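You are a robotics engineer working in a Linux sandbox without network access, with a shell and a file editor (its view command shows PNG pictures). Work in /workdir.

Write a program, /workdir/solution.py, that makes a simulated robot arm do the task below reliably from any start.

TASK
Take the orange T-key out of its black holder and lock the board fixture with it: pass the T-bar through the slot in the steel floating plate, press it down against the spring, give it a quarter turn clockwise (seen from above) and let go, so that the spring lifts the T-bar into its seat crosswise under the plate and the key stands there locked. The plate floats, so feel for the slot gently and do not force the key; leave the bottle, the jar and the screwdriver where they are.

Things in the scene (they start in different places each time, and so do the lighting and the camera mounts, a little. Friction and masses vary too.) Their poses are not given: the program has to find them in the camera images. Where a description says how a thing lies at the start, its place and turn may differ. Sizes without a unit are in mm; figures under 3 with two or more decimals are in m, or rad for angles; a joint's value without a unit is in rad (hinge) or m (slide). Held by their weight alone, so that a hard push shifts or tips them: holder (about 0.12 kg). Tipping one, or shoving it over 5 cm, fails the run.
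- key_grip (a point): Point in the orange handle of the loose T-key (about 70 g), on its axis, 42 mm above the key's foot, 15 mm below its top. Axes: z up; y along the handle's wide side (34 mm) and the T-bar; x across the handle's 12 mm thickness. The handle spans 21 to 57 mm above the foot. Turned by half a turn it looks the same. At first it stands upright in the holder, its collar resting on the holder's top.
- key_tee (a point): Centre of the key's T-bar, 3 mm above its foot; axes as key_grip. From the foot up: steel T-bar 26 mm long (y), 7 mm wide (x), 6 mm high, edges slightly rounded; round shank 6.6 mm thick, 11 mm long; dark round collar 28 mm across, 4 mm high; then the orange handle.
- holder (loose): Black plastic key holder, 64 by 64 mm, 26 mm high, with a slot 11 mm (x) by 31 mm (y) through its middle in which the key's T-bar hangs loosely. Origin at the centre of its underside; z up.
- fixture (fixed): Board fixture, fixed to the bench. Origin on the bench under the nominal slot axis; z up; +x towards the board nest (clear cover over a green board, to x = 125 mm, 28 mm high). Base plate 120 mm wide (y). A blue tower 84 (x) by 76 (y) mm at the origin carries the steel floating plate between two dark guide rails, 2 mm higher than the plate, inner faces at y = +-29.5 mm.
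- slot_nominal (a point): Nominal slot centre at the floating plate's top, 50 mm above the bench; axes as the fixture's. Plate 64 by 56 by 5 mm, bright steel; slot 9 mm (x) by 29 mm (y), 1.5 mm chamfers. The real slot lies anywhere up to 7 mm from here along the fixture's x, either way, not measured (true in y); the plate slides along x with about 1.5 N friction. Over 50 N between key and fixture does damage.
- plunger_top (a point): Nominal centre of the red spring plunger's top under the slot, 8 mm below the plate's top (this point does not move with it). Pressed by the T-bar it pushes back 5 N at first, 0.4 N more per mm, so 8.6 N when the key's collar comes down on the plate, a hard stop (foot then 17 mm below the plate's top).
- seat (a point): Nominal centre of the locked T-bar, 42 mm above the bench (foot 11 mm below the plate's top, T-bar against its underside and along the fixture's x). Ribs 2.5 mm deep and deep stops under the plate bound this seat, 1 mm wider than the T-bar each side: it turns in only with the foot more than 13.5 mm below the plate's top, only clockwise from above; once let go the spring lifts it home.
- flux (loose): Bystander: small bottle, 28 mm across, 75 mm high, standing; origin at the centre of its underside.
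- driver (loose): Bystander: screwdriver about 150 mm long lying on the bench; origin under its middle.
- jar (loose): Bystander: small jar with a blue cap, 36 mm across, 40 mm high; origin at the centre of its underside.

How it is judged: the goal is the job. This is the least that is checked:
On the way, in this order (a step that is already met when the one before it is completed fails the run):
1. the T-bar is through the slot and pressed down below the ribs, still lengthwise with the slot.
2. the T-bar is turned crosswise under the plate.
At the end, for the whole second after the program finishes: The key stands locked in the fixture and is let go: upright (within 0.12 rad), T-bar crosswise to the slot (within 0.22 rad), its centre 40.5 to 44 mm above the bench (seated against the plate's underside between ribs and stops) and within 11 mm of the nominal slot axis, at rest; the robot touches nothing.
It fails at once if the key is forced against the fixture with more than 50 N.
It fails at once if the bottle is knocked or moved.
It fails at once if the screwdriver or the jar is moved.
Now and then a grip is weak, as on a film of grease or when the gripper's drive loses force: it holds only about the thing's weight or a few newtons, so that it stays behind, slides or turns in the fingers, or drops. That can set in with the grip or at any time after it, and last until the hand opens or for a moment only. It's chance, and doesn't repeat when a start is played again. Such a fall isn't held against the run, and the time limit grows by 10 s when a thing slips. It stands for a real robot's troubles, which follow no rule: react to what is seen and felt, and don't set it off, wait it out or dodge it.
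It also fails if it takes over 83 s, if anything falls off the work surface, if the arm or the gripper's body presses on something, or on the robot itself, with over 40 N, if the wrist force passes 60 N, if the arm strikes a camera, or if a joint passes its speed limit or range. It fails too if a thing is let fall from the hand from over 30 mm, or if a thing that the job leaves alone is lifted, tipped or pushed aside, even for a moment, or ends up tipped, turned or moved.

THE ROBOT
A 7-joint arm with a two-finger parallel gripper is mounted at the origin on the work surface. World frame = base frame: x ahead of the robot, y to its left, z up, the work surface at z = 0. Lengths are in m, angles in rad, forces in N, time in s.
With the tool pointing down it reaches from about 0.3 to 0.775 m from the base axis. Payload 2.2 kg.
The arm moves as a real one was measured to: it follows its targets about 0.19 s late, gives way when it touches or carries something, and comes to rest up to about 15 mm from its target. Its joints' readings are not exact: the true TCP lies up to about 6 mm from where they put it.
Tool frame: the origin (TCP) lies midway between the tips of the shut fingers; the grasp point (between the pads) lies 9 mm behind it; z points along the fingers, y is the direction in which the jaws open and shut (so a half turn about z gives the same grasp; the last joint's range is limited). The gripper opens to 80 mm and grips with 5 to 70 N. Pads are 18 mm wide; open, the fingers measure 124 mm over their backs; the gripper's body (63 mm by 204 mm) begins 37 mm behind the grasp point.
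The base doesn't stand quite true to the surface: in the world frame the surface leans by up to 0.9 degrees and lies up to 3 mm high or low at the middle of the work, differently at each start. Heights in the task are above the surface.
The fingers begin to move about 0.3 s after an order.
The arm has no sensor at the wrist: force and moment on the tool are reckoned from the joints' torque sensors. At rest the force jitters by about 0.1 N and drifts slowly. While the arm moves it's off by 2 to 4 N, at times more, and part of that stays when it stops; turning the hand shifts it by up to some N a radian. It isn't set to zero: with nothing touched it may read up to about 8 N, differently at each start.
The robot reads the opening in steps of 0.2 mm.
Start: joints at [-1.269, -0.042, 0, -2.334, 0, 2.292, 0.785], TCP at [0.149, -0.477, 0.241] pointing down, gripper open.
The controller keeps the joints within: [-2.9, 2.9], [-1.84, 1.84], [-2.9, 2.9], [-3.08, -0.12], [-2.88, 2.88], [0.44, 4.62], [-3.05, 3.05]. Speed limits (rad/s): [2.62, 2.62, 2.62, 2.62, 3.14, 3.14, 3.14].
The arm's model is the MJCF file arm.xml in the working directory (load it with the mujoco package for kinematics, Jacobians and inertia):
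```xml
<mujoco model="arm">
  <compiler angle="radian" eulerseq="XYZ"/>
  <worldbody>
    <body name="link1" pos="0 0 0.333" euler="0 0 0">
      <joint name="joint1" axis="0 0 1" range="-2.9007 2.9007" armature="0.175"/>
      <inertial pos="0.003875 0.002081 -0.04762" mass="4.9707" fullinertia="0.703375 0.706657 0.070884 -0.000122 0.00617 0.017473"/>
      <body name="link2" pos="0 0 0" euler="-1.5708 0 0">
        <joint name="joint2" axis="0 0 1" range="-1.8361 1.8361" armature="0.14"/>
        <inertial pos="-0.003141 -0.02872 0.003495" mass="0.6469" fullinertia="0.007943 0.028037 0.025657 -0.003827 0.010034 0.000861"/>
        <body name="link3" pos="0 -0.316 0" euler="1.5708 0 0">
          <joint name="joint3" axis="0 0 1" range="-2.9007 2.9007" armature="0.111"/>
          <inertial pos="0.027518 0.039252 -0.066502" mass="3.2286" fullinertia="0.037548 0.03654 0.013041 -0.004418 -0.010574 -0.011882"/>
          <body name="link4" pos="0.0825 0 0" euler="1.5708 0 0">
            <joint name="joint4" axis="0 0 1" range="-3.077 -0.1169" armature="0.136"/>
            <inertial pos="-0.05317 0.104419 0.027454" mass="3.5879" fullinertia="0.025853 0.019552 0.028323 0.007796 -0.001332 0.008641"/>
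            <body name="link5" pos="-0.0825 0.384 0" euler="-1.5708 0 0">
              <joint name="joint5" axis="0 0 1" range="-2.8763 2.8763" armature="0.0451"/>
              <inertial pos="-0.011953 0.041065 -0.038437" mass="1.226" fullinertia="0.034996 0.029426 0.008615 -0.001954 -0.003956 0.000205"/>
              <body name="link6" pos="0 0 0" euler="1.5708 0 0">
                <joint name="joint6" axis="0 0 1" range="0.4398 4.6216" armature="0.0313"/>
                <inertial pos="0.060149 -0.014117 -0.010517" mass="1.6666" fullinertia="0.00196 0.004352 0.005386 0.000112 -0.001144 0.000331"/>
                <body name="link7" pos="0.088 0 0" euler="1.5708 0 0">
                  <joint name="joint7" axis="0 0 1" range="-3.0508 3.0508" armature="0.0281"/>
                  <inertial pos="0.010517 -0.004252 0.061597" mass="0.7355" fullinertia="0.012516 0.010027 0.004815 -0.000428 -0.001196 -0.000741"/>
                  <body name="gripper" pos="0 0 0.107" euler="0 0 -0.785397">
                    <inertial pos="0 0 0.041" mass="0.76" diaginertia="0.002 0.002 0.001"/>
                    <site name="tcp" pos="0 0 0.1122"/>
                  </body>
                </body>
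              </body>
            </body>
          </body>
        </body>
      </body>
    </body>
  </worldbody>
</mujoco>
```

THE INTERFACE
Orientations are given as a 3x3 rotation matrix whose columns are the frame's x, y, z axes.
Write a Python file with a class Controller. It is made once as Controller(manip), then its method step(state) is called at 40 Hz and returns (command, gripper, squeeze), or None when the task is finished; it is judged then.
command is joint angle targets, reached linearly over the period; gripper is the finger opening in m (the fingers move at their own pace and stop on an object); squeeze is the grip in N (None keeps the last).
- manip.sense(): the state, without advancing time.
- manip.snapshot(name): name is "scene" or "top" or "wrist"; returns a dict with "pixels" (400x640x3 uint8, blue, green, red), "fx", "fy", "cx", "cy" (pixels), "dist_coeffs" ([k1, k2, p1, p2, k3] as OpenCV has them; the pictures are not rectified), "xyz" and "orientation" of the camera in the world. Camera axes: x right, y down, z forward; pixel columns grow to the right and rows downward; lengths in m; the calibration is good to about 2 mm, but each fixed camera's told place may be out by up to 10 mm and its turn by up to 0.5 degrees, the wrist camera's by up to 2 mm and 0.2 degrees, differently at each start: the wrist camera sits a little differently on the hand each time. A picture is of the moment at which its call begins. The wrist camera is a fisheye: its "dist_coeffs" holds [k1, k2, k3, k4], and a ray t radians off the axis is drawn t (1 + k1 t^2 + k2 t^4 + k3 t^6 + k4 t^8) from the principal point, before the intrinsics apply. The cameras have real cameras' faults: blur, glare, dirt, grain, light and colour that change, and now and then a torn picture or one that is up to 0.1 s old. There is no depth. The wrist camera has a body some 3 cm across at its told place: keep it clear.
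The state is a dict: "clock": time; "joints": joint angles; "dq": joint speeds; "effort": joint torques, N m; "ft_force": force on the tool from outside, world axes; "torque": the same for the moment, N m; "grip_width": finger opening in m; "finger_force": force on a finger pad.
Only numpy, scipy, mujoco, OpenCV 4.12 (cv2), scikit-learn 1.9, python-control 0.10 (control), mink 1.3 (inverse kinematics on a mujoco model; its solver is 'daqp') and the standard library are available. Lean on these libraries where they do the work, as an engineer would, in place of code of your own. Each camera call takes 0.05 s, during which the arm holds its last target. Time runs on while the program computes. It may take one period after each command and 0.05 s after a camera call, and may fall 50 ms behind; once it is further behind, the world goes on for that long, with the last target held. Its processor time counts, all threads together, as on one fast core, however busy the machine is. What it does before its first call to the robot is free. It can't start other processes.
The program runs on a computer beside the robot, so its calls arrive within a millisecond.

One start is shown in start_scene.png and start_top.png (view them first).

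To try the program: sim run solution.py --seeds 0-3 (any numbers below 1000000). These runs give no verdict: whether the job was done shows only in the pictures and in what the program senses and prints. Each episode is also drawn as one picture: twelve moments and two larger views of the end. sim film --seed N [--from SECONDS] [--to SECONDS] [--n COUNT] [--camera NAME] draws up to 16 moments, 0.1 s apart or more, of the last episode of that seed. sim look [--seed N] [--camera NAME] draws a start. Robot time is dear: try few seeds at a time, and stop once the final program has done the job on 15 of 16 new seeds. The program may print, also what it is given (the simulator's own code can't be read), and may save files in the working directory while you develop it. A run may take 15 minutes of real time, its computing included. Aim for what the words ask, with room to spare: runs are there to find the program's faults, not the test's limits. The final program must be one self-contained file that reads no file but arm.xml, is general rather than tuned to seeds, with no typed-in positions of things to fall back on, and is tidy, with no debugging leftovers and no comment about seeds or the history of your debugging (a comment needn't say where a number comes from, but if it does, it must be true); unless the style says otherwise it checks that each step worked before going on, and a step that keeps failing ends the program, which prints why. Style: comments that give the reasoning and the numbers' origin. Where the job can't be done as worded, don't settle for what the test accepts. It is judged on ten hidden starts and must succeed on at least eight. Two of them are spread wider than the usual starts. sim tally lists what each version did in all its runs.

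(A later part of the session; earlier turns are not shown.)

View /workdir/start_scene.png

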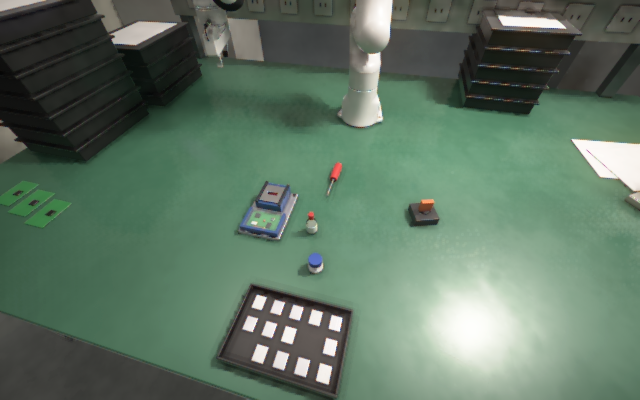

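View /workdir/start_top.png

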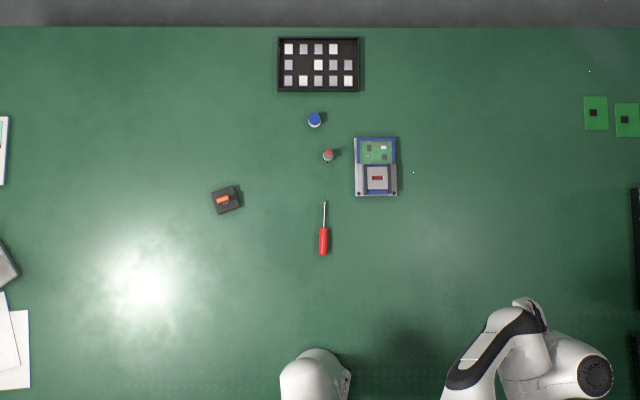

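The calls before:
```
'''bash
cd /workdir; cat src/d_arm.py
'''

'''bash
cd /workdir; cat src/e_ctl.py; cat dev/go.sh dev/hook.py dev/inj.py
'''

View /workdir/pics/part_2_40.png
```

```text
# ---------------------------------------------------------------- moving

def ease(u):
    """Progress from 0 to 1 with the least jerk; its peak rate is 1.9 times the mean."""
    return u ** 3 * (10 - 15 * u + 6 * u * u)


def eased_steps(seconds):
    return ease(np.linspace(0, 1, int(seconds / DT) + 2)[1:])


def split_tilt(R):
    """A tool attitude as a yaw and a tilt: R = turn_z(yaw) @ rotation(tilt) @ tool_down(0)."""
    x, y, z, w = Rotation.from_matrix(R @ tool_down(0)).as_quat()
    yaw = wrap(2 * np.arctan2(z, w))
    return yaw, Rotation.from_matrix(turn_z(-yaw) @ R @ tool_down(0)).as_rotvec()


def leans(pose):
    return angle_between(pose.R[:, 2], -UP) > 12 * DEG


def wrist_angle(pose):
    """Joint 7 for a tool that points about down: it takes up the yaw that joint 1 leaves over."""
    return wrap(np.pi / 4 + heading(pose.p) - split_tilt(pose.R)[0])


class Path:
    """A straight line between two tool poses, the yaw going round the way that joint 7 allows."""

    def __init__(self, start, end):
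        self.start, self.shift = start.p, end.p - start.p
        (self.yaw, self.tilt), (_, end_tilt) = split_tilt(start.R), split_tilt(end.R)
        self.turn = wrist_angle(start) - wrist_angle(end) + heading(end.p) - heading(start.p)
        self.lean = end_tilt - self.tilt

    def __call__(self, u):
        R = turn_z(self.yaw + u * self.turn) @ rotation(self.tilt + u * self.lean) @ tool_down(0)
        return Pose(self.start + u * self.shift, R)


class Arm:
    """Kinematics, and a servo that makes the soft, sticky arm follow a tool pose closely.

    Logged moves match a spring and damper in each joint plus one at the flange, behind about 0.1 s of
    delay, with dry friction; the numbers below are round values near that fit. The servo turns the
    torque that motion and load need into a target offset through that stiffness, and feeds back the rest.
    """

    JOINT_K, JOINT_D = np.diag([40, 30, 50, 25, 35, 25, 10]), np.diag([4, 6, 5, 5, 3, 2, 1])
    FLANGE_K, FLANGE_D = np.diag([400] * 3 + [15] * 3), np.diag([37] * 3 + [2] * 3)
    FRICTION = np.array([0.5, 1.1, 0.5, 0.7, 0.7, 0.65, 0.35])
    # Well under the stated limits, as the elbow was seen to fall behind its target at 1.5 rad/s.
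    TOP_SPEED = np.array([1.2] * 4 + [1.6, 1.6, 2.35])
    DELAY_STEPS = 4

    def __init__(self):
        self.model = mujoco.MjModel.from_xml_path("arm.xml")
        self.data = mujoco.MjData(self.model)
        self.config = mink.Configuration(self.model)
        self.reach = mink.FrameTask("tcp", "site", position_cost=1, orientation_cost=1)
        # With the tool pointing down, the spare joint draws joint 3 to zero: the elbow stays up.
        # With the tool leaning, the elbow may swing, which keeps joint 5 from whirling near its singularity.
        self.elbow_up = mink.PostureTask(self.model, cost=[0, 0, 0.01, 0, 0, 0, 0], gain=0.02)
        self.elbow_free = mink.PostureTask(self.model, cost=[0, 0, 0.004, 0, 0.006, 0, 0], gain=0.0)
        for task in (self.elbow_up, self.elbow_free):
            task.set_target(np.zeros(7))
        self.limits = [mink.ConfigurationLimit(self.model, min_distance_from_limits=0.08)]
        self.integral = np.zeros(7)
        self.targets = deque(maxlen=self.DELAY_STEPS + 1)
        self.command = None

    def start(self, joints):
        self.targets.extend([joints] * self.targets.maxlen)

    def forward(self, joints):
        self.data.qpos[:] = joints
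        mujoco.mj_forward(self.model, self.data)
        return Pose(self.data.site_xpos[0], self.data.site_xmat[0].reshape(3, 3))

    def inverse(self, pose, near):
        self.config.update(near)
        self.reach.set_target(mink.SE3.from_rotation_and_translation(mink.SO3.from_matrix(pose.R), pose.p))
        elbow = self.elbow_free if leans(pose) else self.elbow_up
        for _ in range(2):
            step = mink.solve_ik(self.config, [self.reach, elbow], 1, "daqp", 4e-6, limits=self.limits)
            self.config.integrate_inplace(step, 1)
        return self.config.q.copy()

    def rehearse(self, path, joints):
        """The joints at 12 even moments of an eased move along `path`, or None if it is out of reach."""
        track = [joints]
        for u in ease(np.linspace(0, 1, 13)[1:]):
            track.append(self.inverse(path(u), track[-1]))
            if np.linalg.norm(self.forward(track[-1]).offset_to(path(u)) * (1, 1, 1, 0.1, 0.1, 0.1)) > 3 * MM:
                return None
        return np.array(track)

    def least_time(self, track):
        return np.max(abs(np.diff(track, axis=0)) / self.TOP_SPEED) * (len(track) - 1)

    def wrist_spheres(self, joints):
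        """Centres and radii of spheres that enclose the wrist links and the camera."""
        tool = self.forward(joints)
        return [(self.data.body("link6").xpos.copy(), 0.07), (self.data.body("link7").xpos.copy(), 0.06),
                (tool.apply((0, 0, -0.15)), 0.052), (tool.apply((0.072, 0.018, -0.092)), 0.025)]

    def servo(self, pose, push, joints):
        """Set `command` so that the tool follows `pose` while it presses down with `push` newtons."""
        last = self.targets[-1]
        step = self.inverse(pose, last) - last
        target = last + step / max(1, np.max(abs(step) / (1.1 * self.TOP_SPEED * DT)))
        self.targets.append(target)
        speed = (target - last) / DT
        acceleration = np.clip((target - 2 * last + self.targets[-3]) / DT ** 2, -4, 4)
        error = self.targets[0] - joints

        self.forward(target)
        flange, tip, inertial = np.zeros((6, 7)), np.zeros((3, 7)), np.zeros(7)
        mujoco.mj_jacBody(self.model, self.data, flange[:3], flange[3:], self.model.body("gripper").id)
        mujoco.mj_jacSite(self.model, self.data, tip, None, 0)
        mujoco.mj_mulM(self.model, self.data, inertial, acceleration)
        # Friction is met in the direction of travel or, for a resting joint, in that of its error.
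        moving = np.clip(speed / 0.004, -1, 1)
        friction = self.FRICTION * (0.9 * moving + 0.75 * (1 - abs(moving)) * np.clip(error / 0.0015, -1, 1))
        torque = friction + (self.JOINT_D + flange.T @ self.FLANGE_D @ flange) @ speed + inertial - push * tip[2]
        offset = np.linalg.solve(self.JOINT_K + flange.T @ self.FLANGE_K @ flange, torque)
        self.integral = np.clip(self.integral + 3 * DT * np.clip(error, -0.004, 0.004), -0.08, 0.08)
        self.command = np.clip(target + offset + 0.6 * error + self.integral, *(self.model.jnt_range + (0.02, -0.02)).T)


class Obstacles:
    """The things on the bench as a cloud of points that fills them."""

    # Blocks (x from, x to, half width in y, height; mm). Either end of the screwdriver may be its shaft.
    BLOCKS = {"fixture": [(-47, 130, 60, 10), (48, 130, 50, 28), (-42, 42, 38, 52)],
              "holder": [(-32, 32, 32, 26)], "driver": [(-40, 40, 14, 26), (-115, 115, 6, 16)],
              "jar": [(-18, 18, 18, 40)], "bottle": [(-14, 14, 14, 75)]}

    def __init__(self, things, bench):
        self.bench = bench
        clouds = []
        for name, blocks in self.BLOCKS.items():
            for x0, x1, y, z in blocks:
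                axes = [np.linspace(a, b, int((b - a) / 8) + 2) for a, b in ((x0, x1), (-y, y), (0, z))]
                clouds.append(things[name].raised_to(bench).apply(np.stack(np.meshgrid(*axes), -1).reshape(-1, 3) * MM))
        self.points = np.concatenate(clouds)

    def gap_to_boxes(self, frame, boxes):
        local = frame.inverse().apply(self.points)
        gaps = []
        for box in np.array(boxes) * MM:
            outside = abs(local - box.mean(0)) - abs(box[1] - box[0]) / 2
            gaps.append(np.min(np.linalg.norm(outside.clip(0), axis=1) + outside.max(1).clip(None, 0)))
        return min(gaps)

    def gap_to_spheres(self, spheres):
        return min(min(np.linalg.norm(self.points - centre, axis=1).min(), centre[2] - self.bench) - radius
                   for centre, radius in spheres)
```

```text
# ---------------------------------------------------------------- the job

OPENING = 48 * MM       # leaves 18 mm either side of the handle's thickness, 7 mm of its width
SQUEEZE = 35            # newtons: holds the 14 N press, yet the jaws give before a jammed turn does damage
TCP_BELOW_CENTRE = 9 * MM       # puts the pads on the handle's centre
TRAVEL_HEIGHT = 140 * MM        # the key's foot passes 35 mm over the bottle
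STRAIGHT = 10 * DEG     # a key held within this of the tool's axis can be turned by the wrist
PICK_TILT, PLACE_TILT = 48 * DEG, 60 * DEG      # beyond these the hand or the wrist meets the bench
SPRING_FORCE = 8        # newtons near the stop, less the key's weight
# Where to try next when the T-bar lands beside the slot (plate's x, y; mm). The steps are the
# slot's play plus its chamfer, so neighbouring tries overlap.
SEARCH = [(0, 0), (0, 0), (2.5, 0), (-2.5, 0), (0, 3), (0, -3), (5, 0), (-5, 0)]


def grip_lying(key, tilt, side=1):
    """The tool pose that grips a lying key across its most level axis, pointing `tilt` towards its foot.

    With `side` 1 the camera is on the foot's side, which is the upper side when the hand leans.
    """
    jaw = min(key.R.T[:2], key=lambda axis: abs(axis[2]))
    steep = unit(jaw * jaw[2] - UP)
    level = np.cross(jaw, steep)
    to_foot = level if level @ key.R[:, 2] < 0 else -level
    z = steep * np.cos(tilt) + to_foot * np.sin(tilt)
    x = side * (to_foot * np.cos(tilt) - steep * np.sin(tilt))
    pose = Pose(key.p + TCP_BELOW_CENTRE * z, np.c_[x, np.cross(z, x), z])
    # The fingertips stay 2.5 mm above what the key lies on.
    tips = pose.apply(level_grid((-9 * MM, 9 * MM), (-OPENING / 2, OPENING / 2)))[..., 2].min()
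    return pose.shifted(max(0, key.apply(HANDLE.vertices)[:, 2].min() + 2.5 * MM - tips) * UP)


class Controller:
    """Runs the job as a generator: each `yield` is one control period."""

    def __init__(self, manip):
        self.manip = manip
        self.arm = Arm()
        self.state = self.tool = None
        self.goal = None            # the pose that the servo follows
        self.push = 0.0             # the downward force that it adds
        self.frozen = False         # the command is held, for a picture
        self.opening = OPENING
        self.readings = deque(maxlen=4)
        self.unloaded = 0.0         # the vertical force reading with nothing touched
        self.things = None          # rough poses by name
        self.plate = None
        self.held = None            # the key's pose in the tool frame
        self.width = None           # the opening with the key in the fingers
        self.camera_error = None    # how far off along the jaws the wrist camera sees things
        self.stop_height = None     # the tool's height with the collar on the plate
        self.last_seen = None       # the key's pose when last seen or felt
        self.script = self.run()

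    def step(self, state):
        self.state = state
        self.tool = self.arm.forward(state["joints"])
        self.readings.append(state["ft_force"][2])
        if self.goal is None:
            self.arm.start(state["joints"])
            self.goal = self.tool
        if self.holding:
            self.last_seen = self.tool @ self.held
        try:
            next(self.script)
        except StopIteration:
            return None
        except Failure as why:
            print(f"Giving up: {why}.")
            return None
        if not self.frozen:
            self.arm.servo(self.goal, self.push, state["joints"])
        return self.arm.command, self.opening, SQUEEZE

    def note(self, *a):
        pass

    def run(self):
        yield from self.find_plate()
        key = yield from self.find_key(self.things["holder"])
        self.things["holder"] = key
        for _ in range(7):
            seated = False
            try:
                seated = yield from self.advance(key)
            except Setback as why:
                print(f"Setback: {why}.")
            yield from self.let_go()
            if seated and self.state["clock"] > 76:
                print("The key was felt to rise into its seat; there is no time left to look at it.")
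                return
            key = yield from self.find_key(self.last_seen)
            if seated and self.looks_locked(key):
                print("The key is locked.")
                return
        raise Failure("the key is not locked after seven grips")

    def advance(self, key):
        """Take the key as far as one grip can. True if it was felt to rise into its seat."""
        in_slot = self.in_slot(key)
        grip, fit_for_slot = self.choose_grip(key)
        key = yield from self.reach_for(key, grip)
        yield from self.grasp(key, lift=not in_slot)
        if in_slot:
            yield from self.stand_up()
            if not self.can_turn:
                return False
            if not (yield from self.press()):
                raise Setback("the key does not go down to its stop")
        else:
            yield from self.move(self.goal.shifted(20 * MM * UP), 0.05)     # gently, out of the holder
            if not fit_for_slot:
                yield from self.lay_down()
                return False
            yield from self.insert()
            if not self.can_turn:
                return False        # it stands on the plunger now, to be gripped from above
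        return (yield from self.lock())

    # ------------------------------------------------------------ senses

    @property
    def load(self):
        """The upward force on the tool."""
        return np.mean(self.readings) - self.unloaded

    @property
    def holding(self):
        return self.held is not None and self.state["grip_width"] > self.width - 3 * MM

    @property
    def held_straight(self):
        return angle_between(self.held.R[:, 2], -UP) < STRAIGHT

    @property
    def parts_in_view(self):
        """Gripped across its width, the key hides most of its handle from the camera behind its collar."""
        return WHOLE_KEY if self.width > 20 * MM and not self.held_straight else [HANDLE]

    @property
    def can_turn(self):
        return self.held_straight and wrist_angle(self.goal) + self.turn_left(self.goal @ self.held) < 2.9

    def tare(self):
        self.unloaded += self.load

    def check_grip(self):
        if not self.holding:
            raise Setback("the key has left the fingers")

    def look(self):
        """A wrist picture, taken after the arm has stood still for longer than a picture can be old."""
        yield from self.settle(3 * MM, 0.5)
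        self.frozen = True
        yield from self.wait(0.15)
        frames = [self.manip.snapshot("wrist") for _ in range(3)]
        yield
        self.frozen = False
        return View(frames, self.tool, self.state["grip_width"])

    # ------------------------------------------------------------ motions

    def wait(self, seconds):
        for _ in range(round(seconds / DT)):
            yield

    def move(self, goal, speed=0.3, push=None, guard=np.inf):
        """Go straight to `goal`, blending to a new `push`; a load above `guard` is a setback."""
        path, start_push = Path(self.goal, goal), self.push
        distance = np.linalg.norm(path.shift)
        track = self.arm.rehearse(path, self.arm.targets[-1])
        if track is None:
            raise Failure("the next move is out of the arm's reach")
        # The root keeps the acceleration under 1.5 m/s^2.
        seconds = max(distance / speed, 0.25 + 2 * np.sqrt(distance), 0.25 + 0.7 * np.sqrt(abs(path.turn)),
                      np.linalg.norm(path.lean) / 0.75, self.arm.least_time(track))
        for u in eased_steps(seconds):
            self.goal = path(u)
            if push is not None:
                self.push = start_push + u * (push - start_push)
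            yield
            if self.load > guard:
                raise Setback("the hand met something on the way down")

    @staticmethod
    def route(start, goal, height=TRAVEL_HEIGHT):
        """Stations on the way to `goal` over a height that clears everything; the hand turns only upright."""
        def upright(pose):
            return Pose(pose.p, tool_down(split_tilt(pose.R)[0]))

        above_start, above_goal = (pose.raised_to(max(height, pose.p[2])) for pose in (start, goal))
        stations = [(start.p[2] < height - 20 * MM, above_start), (leans(start), upright(above_start)),
                    (leans(goal), upright(above_goal)), (True, above_goal), (goal.p[2] < height, goal)]
        return [pose for needed, pose in stations if needed]

    def travel(self, goal, height=TRAVEL_HEIGHT):
        for station in self.route(self.goal, goal, height):
            yield from self.move(station)
            if self.held is not None:
                self.check_grip()

    def settle(self, tolerance=0.5 * MM, timeout=1.0):
        yield from self.wait(0.15)
        for _ in range(round(timeout / DT)):
            if np.linalg.norm(self.goal.p - self.tool.p) < tolerance and abs(self.state["dq"]).max() < 0.012:
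                return
            yield

    def feel(self, distance, force, speed=0.012):
        """Creep up (distance > 0) or down until the load passes `force`; True if it did.

        When the tool falls behind, the goal waits and the push grows instead. A goal that ran on
        ahead would also drive the tool sideways, as the arm's springs are not aligned with the vertical.
        """
        way, end = np.sign(distance), self.tool.p[2] + distance
        heights, rate = deque([self.goal.p[2]], maxlen=Arm.DELAY_STEPS + 1), 0.0
        for _ in range(round((abs(distance) / speed + 2.5) / DT)):
            lag = way * (heights[0] - self.tool.p[2]) / (1.5 * MM)
            rate += 0.4 * (speed * np.clip(1.2 - lag, 0.1, 1) - rate)
            self.goal = self.goal.shifted(way * rate * DT * UP)
            self.push -= way * 18 * DT * np.clip(lag - np.clip(lag, -0.5, 0.2), -1, 1)
            heights.append(self.goal.p[2])
            yield
            self.check_grip()
            if way * (self.load - force) < 0:
                return True
            if way * (self.tool.p[2] - end) > 0:
                break
        return False

    def hand_over(self, thing, height, turn=0.0):
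        """The tool above `thing` with its jaws along the thing's x and room for a clockwise `turn`."""
        options = [Pose(np.r_[thing.p[:2], height], tool_down(thing.yaw + s * np.pi / 2)) for s in (-1, 1)]
        return min(options, key=lambda pose: self.wrist_cost(pose, turn))

    def wrist_cost(self, pose, turn=0.0):
        """How far joint 7 has to go to `pose`, with a penalty if it comes near its limits."""
        angle = wrist_angle(pose)
        return abs(angle - wrist_angle(self.goal)) + 10 * (angle < -2.7 or angle + turn > 2.7)

    # ------------------------------------------------------------ finding things

    def find_plate(self):
        """Measure the plate from two sides; if the top camera misled, try the scene camera's guess."""
        overviews = [View([self.manip.snapshot(name) for _ in range(3)]) for name in ("top", "scene")]
        for overview in overviews:
            self.things = survey(overview)
            rough = self.things["fixture"].raised_to(PLATE_TOP)
            if not in_reach(rough.p):
                continue
            above = self.hand_over(rough, TRAVEL_HEIGHT, np.pi / 2)
            yield from self.travel(above @ Pose((-0.07, -0.018, 0)))
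            views = [(yield from self.look())]
            score, plate = match_plan(views[0], PLATE_PLAN, rough.p, (0.11, 0.11), MM,
                                      rough.yaw + np.radians(range(-15, 16, 3)))
            plate, quality = fit_pose(views, [PLATE], plate, (5, 5, 6, 0.7, 0.7, 4))
            self.note('plate1', score, plate, quality)
            if score < 0.4:
                continue
            yield from self.move(self.hand_over(plate, 0.105, np.pi / 2) @ Pose((0, -0.018, 0)))
            views.append((yield from self.look()))
            self.plate, quality = fit_pose(views, [PLATE], Pose(plate.p, turn_z(plate.yaw)), (5, 5, 6, 0.7, 0.7, 4))
            self.note('plate2', self.plate, quality)
            if quality > 0.5:
                # The fixed camera is off by about the same amount for all things.
                error = self.plate.p - rough.p
                self.things = {name: pose.shifted(error * (1, 1, 0)) for name, pose in self.things.items()}
                self.things["fixture"] = self.plate
                return
        raise Failure("the fixture's plate cannot be found")

    def find_key(self, hint):
        """Measure the key from two sides, starting where `hint` expects it and else from high up."""
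        for overview in (None, hint.p, WORK_CENTRE + (0, 0.2, 0), WORK_CENTRE - (0, 0.2, 0)):
            if not in_reach(hint.p if overview is None else overview):
                continue
            if overview is not None:
                yield from self.travel(Pose(np.r_[overview[:2], 0.28], tool_down(heading(overview))) @ Pose((-0.07, 0, 0)))
                view = yield from self.look()
                ray = handle_ray(view, np.r_[overview[:2], 0.03])
                if ray is None:
                    continue
                hint = Pose(view.at_height(ray, 0.03), turn_z(heading(overview) + np.pi / 2))
            key = yield from self.measure_key(hint)
            if key is not None:
                self.last_seen = key
                return key
        raise Failure("the key cannot be found")

    def measure_key(self, hint):
        """The key's pose from two wrist pictures some 100 mm apart, or None."""
        # A key that fell is below where it was last felt; nothing holds it higher than the plate does.
        height = min(hint.p[2], self.plate.p[2] + 39 * MM)
        upright = Pose(hint.p, turn_z(heading(hint.R[:, 1]) - np.pi / 2)).raised_to(height)
        turn = self.turn_left(hint) if self.in_slot(hint) else 0.0
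        for _ in range(2):
            # The camera, 72 mm ahead of the tool and 18 mm to its side, looks first from one side,
            # whichever is easier to reach, and then along the handle.
            sides = [self.hand_over(upright, 0.13, turn) @ Pose((-0.065, y - 0.018, 0)) for y in (-0.07, 0.07)]
            yield from self.travel(min(sides, key=lambda pose: abs(np.linalg.norm(pose.p[:2]) - WORK_CENTRE[0])), 0.13)
            first = yield from self.look()
            ray = handle_ray(first, upright.p)
            if ray is None:
                return None
            spot = first.at_height(ray, height)
            moved, upright = np.linalg.norm((spot - upright.p)[:2]), Pose(spot, upright.R)
            if moved < 0.05:
                break
        yield from self.move(self.hand_over(upright, max(0.1, height + 0.052), turn) @ Pose((-0.005, -0.018, 0)))
        views = [first, (yield from self.look())]
        rays = [ray, handle_ray(views[1], upright.p)]
< truncated lines 311-452 >
...     yield from self.travel(above)
            view = yield from self.look()
            guesses = [key.shifted(view.camera.R @ (x, y, 0) * MM) for x in (-4, 0, 4) for y in (-4, 0, 4)]
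            seen, quality = best_fit([view], WHOLE_KEY, guesses, (3, 3, 3, 0.3, 0.3, 0.3))
            self.note('relook', (seen.p - key.p) * 1e3, quality)
            if quality > 0.5:
                key, grip = key.shifted(seen.p - key.p), grip.shifted(seen.p - key.p)
        self.tare()
        yield from self.move(grip, 0.05, guard=10)
        yield from self.settle()
        self.tare()
        return key

    def grasp(self, key, lift):
        """Close on the key and, if asked, lift it a little. A weak grip is opened and taken again."""
        grip = self.goal
        for _ in range(3):
            yield from self.close_on(key)
            slip = 0.0
            if lift and self.state["finger_force"] > 0.5 * SQUEEZE:
                # From 10 mm the key may safely drop back to where it was.
                yield from self.move(grip.shifted(10 * MM * UP), 0.03)
                slip = self.track_key((yield from self.look()))
            if slip < 3 * MM and self.state["finger_force"] > 0.5 * SQUEEZE:
                return
            print("The grip is weak; gripping again.")
            if self.goal.p[2] > grip.p[2] + MM:
                yield from self.feel(grip.p[2] - self.tool.p[2], 4, 0.03)
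            yield from self.open_hand()
            yield from self.move(grip, push=0.0, guard=10)
        raise Setback("the grip stays weak")

    def close_on(self, key):
        """Close the fingers and measure how the key sits in them."""
        self.opening = 0.0
        for _ in range(round(1.2 / DT)):
            yield
            if self.state["finger_force"] > 0.8 * SQUEEZE:
                break
        view = yield from self.look()
        held = view.tool.inverse() @ key
        axis = np.argmax(abs(held.R[1]))
        self.width = self.state["grip_width"]
        self.note('closed', held, self.width, self.state["finger_force"])
        if abs(self.width - 2 * HANDLE_HALF[axis]) > 2.5 * MM:
            raise Setback("the fingers did not close on the handle")
        # The pads have centred and squared the key, so an offset seen along the jaws is the camera's error.
        # The first grip measures that error; later ones use it to judge the key's distance.
        square = Rotation.align_vectors([0, np.sign(held.R[1, axis]), 0], held.R[:, axis])[0].as_matrix()
        self.held = Pose((held.p[0], self.camera_error or 0.0, held.p[2]), square @ held.R)
        jaw = np.arange(3) == axis
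        slide = (1.5, 1.5, 0.7) if self.held_straight else 3
        spread = np.r_[np.where(jaw, 2 if self.camera_error is None else 0.4, slide), np.where(jaw, 0.7, 0.3)]
        fit, quality = fit_pose([view], self.parts_in_view, view.tool @ self.held, spread)
        if quality < 0.7:
            guesses = [view.tool @ self.held.shifted(np.array([x, 0, z]) * MM) for x in (-3, 0, 3) for z in (-3, 0, 3)]
            fit, quality = best_fit([view], self.parts_in_view, guesses, spread)
        self.note('held', view.tool.inverse() @ fit, quality)
        if quality > 0.5:
            self.held = view.tool.inverse() @ fit
            if self.camera_error is None:
                self.camera_error = self.held.p[1]

    def open_hand(self):
        self.held, self.opening = None, OPENING
        for _ in range(round(1.5 / DT)):
            yield
            if self.state["grip_width"] > OPENING - 2 * MM:
                return
        raise Failure("the gripper does not open")

    def let_go(self):
        """Take the load off, open, and rise clear of the key."""
        if self.holding:
            yield from self.move(Pose(self.tool.p, self.goal.R), push=0.0)
        yield from self.open_hand()
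        yield from self.move(self.goal.raised_to(max(self.goal.p[2], 0.13)), 0.1, push=0.0)

    def lay_down(self):
        """Lay the key on free bench, turned so that a righting grip can take it."""
        yield from self.travel(self.place_to_lay())
        yield from self.settle(2 * MM)
        self.tare()
        yield from self.feel(-25 * MM, 5, 0.02)

    def place_to_lay(self):
        """The tool pose that holds the key 12 mm above the nearest such place."""
        obstacles, key = self.obstacles(), self.goal @ self.held
        # The key is rolled to within its resting slope of lying flat, by 35 degrees at most; gravity does the rest.
        flatten = Rotation.align_vectors(UP, key.R[:, 0] * np.sign(key.R[2, 0]))[0]
        roll = rotation(flatten.as_rotvec() / (flatten.magnitude() + 1e-9) * np.clip(flatten.magnitude() - 15 * DEG, 0, 35 * DEG))
        foot_heading = heading(flatten.apply(-key.R[:, 2]))
        corners = np.concatenate([part.vertices for part in WHOLE_KEY])
        spots = level_grid(np.arange(0.4, 0.62, 0.05), np.arange(-0.4, 0.41, 0.05)).reshape(-1, 3) + obstacles.bench * UP
        for spot in sorted(spots, key=lambda spot: np.linalg.norm(spot - key.p) + np.linalg.norm(spot - self.plate.p)):
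            # Foot to the robot's left or towards it: leaning outwards is singular, and to the right joint 7 runs out.
            for way in heading(spot) + np.radians([105, 150, 65, 190]):
                if obstacles.gap_to_boxes(Pose(spot, turn_z(way)), [((-120, -110, 0), (70, 110, 99))]) < 8 * MM:
                    continue
                goal = self.goal.turned_about(key.p, turn_z(way - foot_heading) @ roll).shifted(spot - key.p)
                goal = goal.shifted((obstacles.bench + 12 * MM - (goal @ self.held).apply(corners)[:, 2].min()) * UP)
                lying = Pose(spot + 10 * MM * UP, resting_attitude(way + np.pi, *RESTING[0]))
                if self.clearance(goal, obstacles) > 8 * MM and self.righting_grip(lying, obstacles) is not None:
                    return goal
        raise Failure("there is no free place to lay the key down")

    # ------------------------------------------------------------ the slot

    def tool_for_slot(self, lengthwise, offset):
        """The tool pose that puts the key upright with its foot at `offset` in the plate's frame."""
        key = Pose(self.plate.apply(offset) - FOOT, turn_z(self.plate.yaw + lengthwise))
        return key @ self.held.inverse()

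    def insert(self):
        """Pass the T-bar through the slot: down to the stop if held straight, else onto the plunger."""
        hover = 10 * MM * UP
        if self.held_straight:
            way = min((0, np.pi), key=lambda way: self.wrist_cost(self.tool_for_slot(way, hover), np.pi / 2))
        else:
            obstacles = self.obstacles()
            rooms = {way: self.clearance(self.tool_for_slot(way, -hover), obstacles) for way in (0, np.pi)}
            self.note('slot rooms', rooms)
            way = max(rooms, key=rooms.get)
            if rooms[way] < 2 * MM:
                raise Failure("the leaning hand has no room at the fixture")
        yield from self.travel(self.tool_for_slot(way, hover).raised_to(TRAVEL_HEIGHT))
        # A key that has slid down in the fingers hangs up to 25 mm lower.
        yield from self.move(self.tool_for_slot(way, 2.5 * hover))
        self.track_key((yield from self.look()))
        self.tare()
        yield from self.move(self.tool_for_slot(way, hover), guard=12)
        for x, y in SEARCH:
            yield from self.track_both()
            yield from self.move(self.tool_for_slot(way, np.array([x, y, 6]) * MM), push=0.0)
            yield from self.settle()
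            self.tare()
            if (yield from (self.press() if self.held_straight else self.stand_on_plunger())):
                return
            print("The T-bar missed the slot.")
            yield from self.move(self.goal.raised_to(self.tool_for_slot(way, hover).p[2]), 0.03, push=0.0)
        raise Failure("the T-bar does not go into the slot")

    def press(self):
        """Press down to the collar's stop and ease off. False, with no load left, if it stopped early.

        9 N is enough to slide the plate by its chamfers, and 14 N is more than the spring can give.
        """
        depth = -self.foot_in_plate(self.tool @ self.held)[2]
        # The travel allows for a key that slides up in the fingers until they meet its collar.
        floor = self.tool.p[2] + depth - STOP_DEPTH - 14 * MM
        yield from self.feel(floor - self.tool.p[2], 9)
        self.note('9 N', self.foot_in_plate(self.tool @ self.held) * 1e3, self.push)
        if self.foot_in_plate(self.tool @ self.held)[2] > -5 * MM:
            return False
        stopped = yield from self.feel(floor - self.tool.p[2], 14)
        self.stop_height = self.tool.p[2]
        self.note('14 N', self.foot_in_plate(self.tool @ self.held) * 1e3, self.push)
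        yield from self.move(self.goal.raised_to(self.stop_height + 0.7 * MM), push=SPRING_FORCE)
        foot = yield from self.track_both()
        return stopped and foot[2] < -12.5 * MM

    def stand_on_plunger(self):
        """Lower the key until it rests on the plunger. False if it stopped on the plate."""
        height = self.foot_in_plate(self.tool @ self.held)[2]
        yield from self.feel(-height - PLUNGER_DEPTH - 2 * MM, 7)
        if self.foot_in_plate(self.tool @ self.held)[2] > -5 * MM:
            return False
        yield from self.move(self.goal.raised_to(self.tool.p[2] + MM), push=0.0)
        return (yield from self.track_both())[2] < -4 * MM

    def stand_up(self):
        """Right a key that leans in the slot, and bring its foot to the slot's middle."""
        key = self.goal @ self.held
        if angle_between(key.R[:, 2], UP) > 3 * DEG:
            upright = self.goal.turned_about(key.apply(FOOT), Rotation.align_vectors(UP, key.R[:, 2])[0].as_matrix())
            yield from self.move(upright.shifted(-self.plate.R @ (self.foot_in_plate(key) * (1, 1, 0))))
            yield from self.settle()

    def turn(self, short):
        """Turn the key clockwise until it is `short` of crosswise, and centre it along the slot."""
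        start = self.goal
        angle = self.turn_left(start @ self.held) - short
        sideways = -self.foot_in_plate(start @ self.held)[1]
        # The pads centre the key in y, so an offset measured there is the camera's error.
        axis = start.apply(self.held.apply(FOOT) * (1, 0, 1))
        for u in eased_steps(0.6 + abs(angle) / 1.1):
            self.goal = start.turned_about(axis, turn_z(-u * angle)).shifted(u * sideways * self.plate.R[:, 1])
            yield
            # The torque reading drifts too much in a turn to be of use. A jam shows as a wrist that
            # lags (half a degree is normal) or as fingers that are prised apart.
            lag = self.arm.targets[0][6] - self.state["joints"][6]
            if lag > 1.5 * DEG or self.state["grip_width"] > self.width + 0.9 * MM:
                yield from self.move(Pose(self.goal.p, self.tool.R))
                raise Setback("the key jams while turning")

    def lock(self):
        """Turn the pressed key crosswise and let the spring lift it. True if it rose all the way."""
        # The T-bar has only 1 mm of play in its seat. So the turn pauses 12 degrees short, where the
        # T-bar still clears the stops by over 3 mm, and the last bit is aimed by sight.
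        if self.turn_left(self.goal @ self.held) > 12 * DEG:
            yield from self.turn(12 * DEG)
            yield from self.track_both()
        for _ in range(3):
            yield from self.turn(0.0)
            yield from self.settle()
            # Follow the spring up until the plate takes its load off the hand.
            unloaded = yield from self.feel(self.stop_height + 9 * MM - self.tool.p[2], -1.5, 0.008)
            rise = self.tool.p[2] - self.stop_height
            self.note('rise', rise * 1e3, unloaded, self.load)
            if not unloaded:
                raise Setback("the key slides in the fingers, so its seat cannot be felt")
            if rise > STOP_DEPTH - (SEAT_DEPTH + RIB_DEPTH) / 2 + 0.5 * MM:
                return True
            print("The T-bar caught on a rib.")
            if not (yield from self.press()):
                break
        raise Setback("the T-bar does not rise into its seat")
#!/bin/bash
cd /workdir; (cat src/[a-z]_*.py; echo "TAG='$1'"; cat dev/hook.py $3) > dev/run.py; sim run dev/run.py --seeds $2


import pickle, os, time
np.set_printoptions(precision=2,suppress=True,linewidth=200)
_C=Controller
def _show(P):
    if isinstance(P,Pose): return '<%s %s>'%(P.p*1e3,Rotation.from_matrix(P.R).as_euler('ZYX',degrees=True))
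    if isinstance(P,float): return '%.4g'%P
    return str(P)
class _M:
    def __init__(s,m,c): s.m=m;s.c=c;s.fr=[]
    def snapshot(s,n):
        f=s.m.snapshot(n); s.c._w('f',(n,s.c.state,f)); return f
    def sense(s): return s.m.sense()
class Controller(_C):
    def __init__(s,m):
        s._m=_M(m,s); super().__init__(s._m); s._log=[]; s._notes=[]
        k=0
        while True:
            s._f=f'data/{TAG}_{k}.pkl'
            try: os.close(os.open(s._f,os.O_CREAT|os.O_EXCL)); break
            except FileExistsError: k+=1
        print(s._f); s._o=open(s._f,'wb')
    def _w(s,k,x):
        if s._o.tell()>4e7: s._f+='+'; s._o=open(s._f,'wb')
        pickle.dump((k,x),s._o); s._o.flush()
    def note(s,*a):
        t=' '.join(map(_show,a)); s._w('n',(s.state['clock'],t)); print('%.1f'%s.state['clock'],t)
    def step(s,st):
        r=super().step(st)
        s._w('l',dict(st,goal=s.goal.p,goalR=s.goal.R,p=s.tool.p,R=s.tool.R,cmd=s.arm.command,op=s.opening,push=s.push))
        return r
_D=Controller
class Controller(_D):
    _t0=None;_weak=False;_c=0
    def __init__(s,m):
        super().__init__(m);s._mode=MODES[int(s._f.split('_')[1][:-4])%len(MODES)];print('MODE',s._mode)
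    def grasp(s,key,lift):
        yield from super().grasp(key,lift)
        if s._t0 is None and s._mode in('drop','lay','dropnear'):
            s._t0=s.state['clock']+np.random.default_rng().uniform(*((1.2,2.4) if s._mode!='dropnear' else (.6,1.2)));print('drop at',s._t0)
    def choose_grip(s,key):
        global PLACE_TILT
        old=PLACE_TILT
        if s._mode=='lay' and key.R[2,2]<.5 and not s._c: s._c=1;PLACE_TILT=0
        r=super().choose_grip(key);PLACE_TILT=old;return r
    def press(s):
        if s._mode=='weak' and not s._c: s._c=1;s._weak=True
        if s._mode=='miss' and not s._c:
            s._c=1;yield from s.move(s.goal.shifted(s.plate.R@(.006,0,0)))
        return (yield from super().press())
    def turn(s,short):
        if s._mode=='rib' and short==0 and not s._c: s._c=1;short=9*DEG
        yield from super().turn(short)
    def step(s,st):
        r=super().step(st)
        if r and s._t0 and s._t0<st['clock']<s._t0+.2: r=(r[0],.02,r[2])
        if s._mode=='weaklift' and not s._c and s.held is not None: s._c=1;s._weak=True
        if s.held is None: s._weak=False
        if r and s._weak: r=(r[0],r[1],5)
        return r
```

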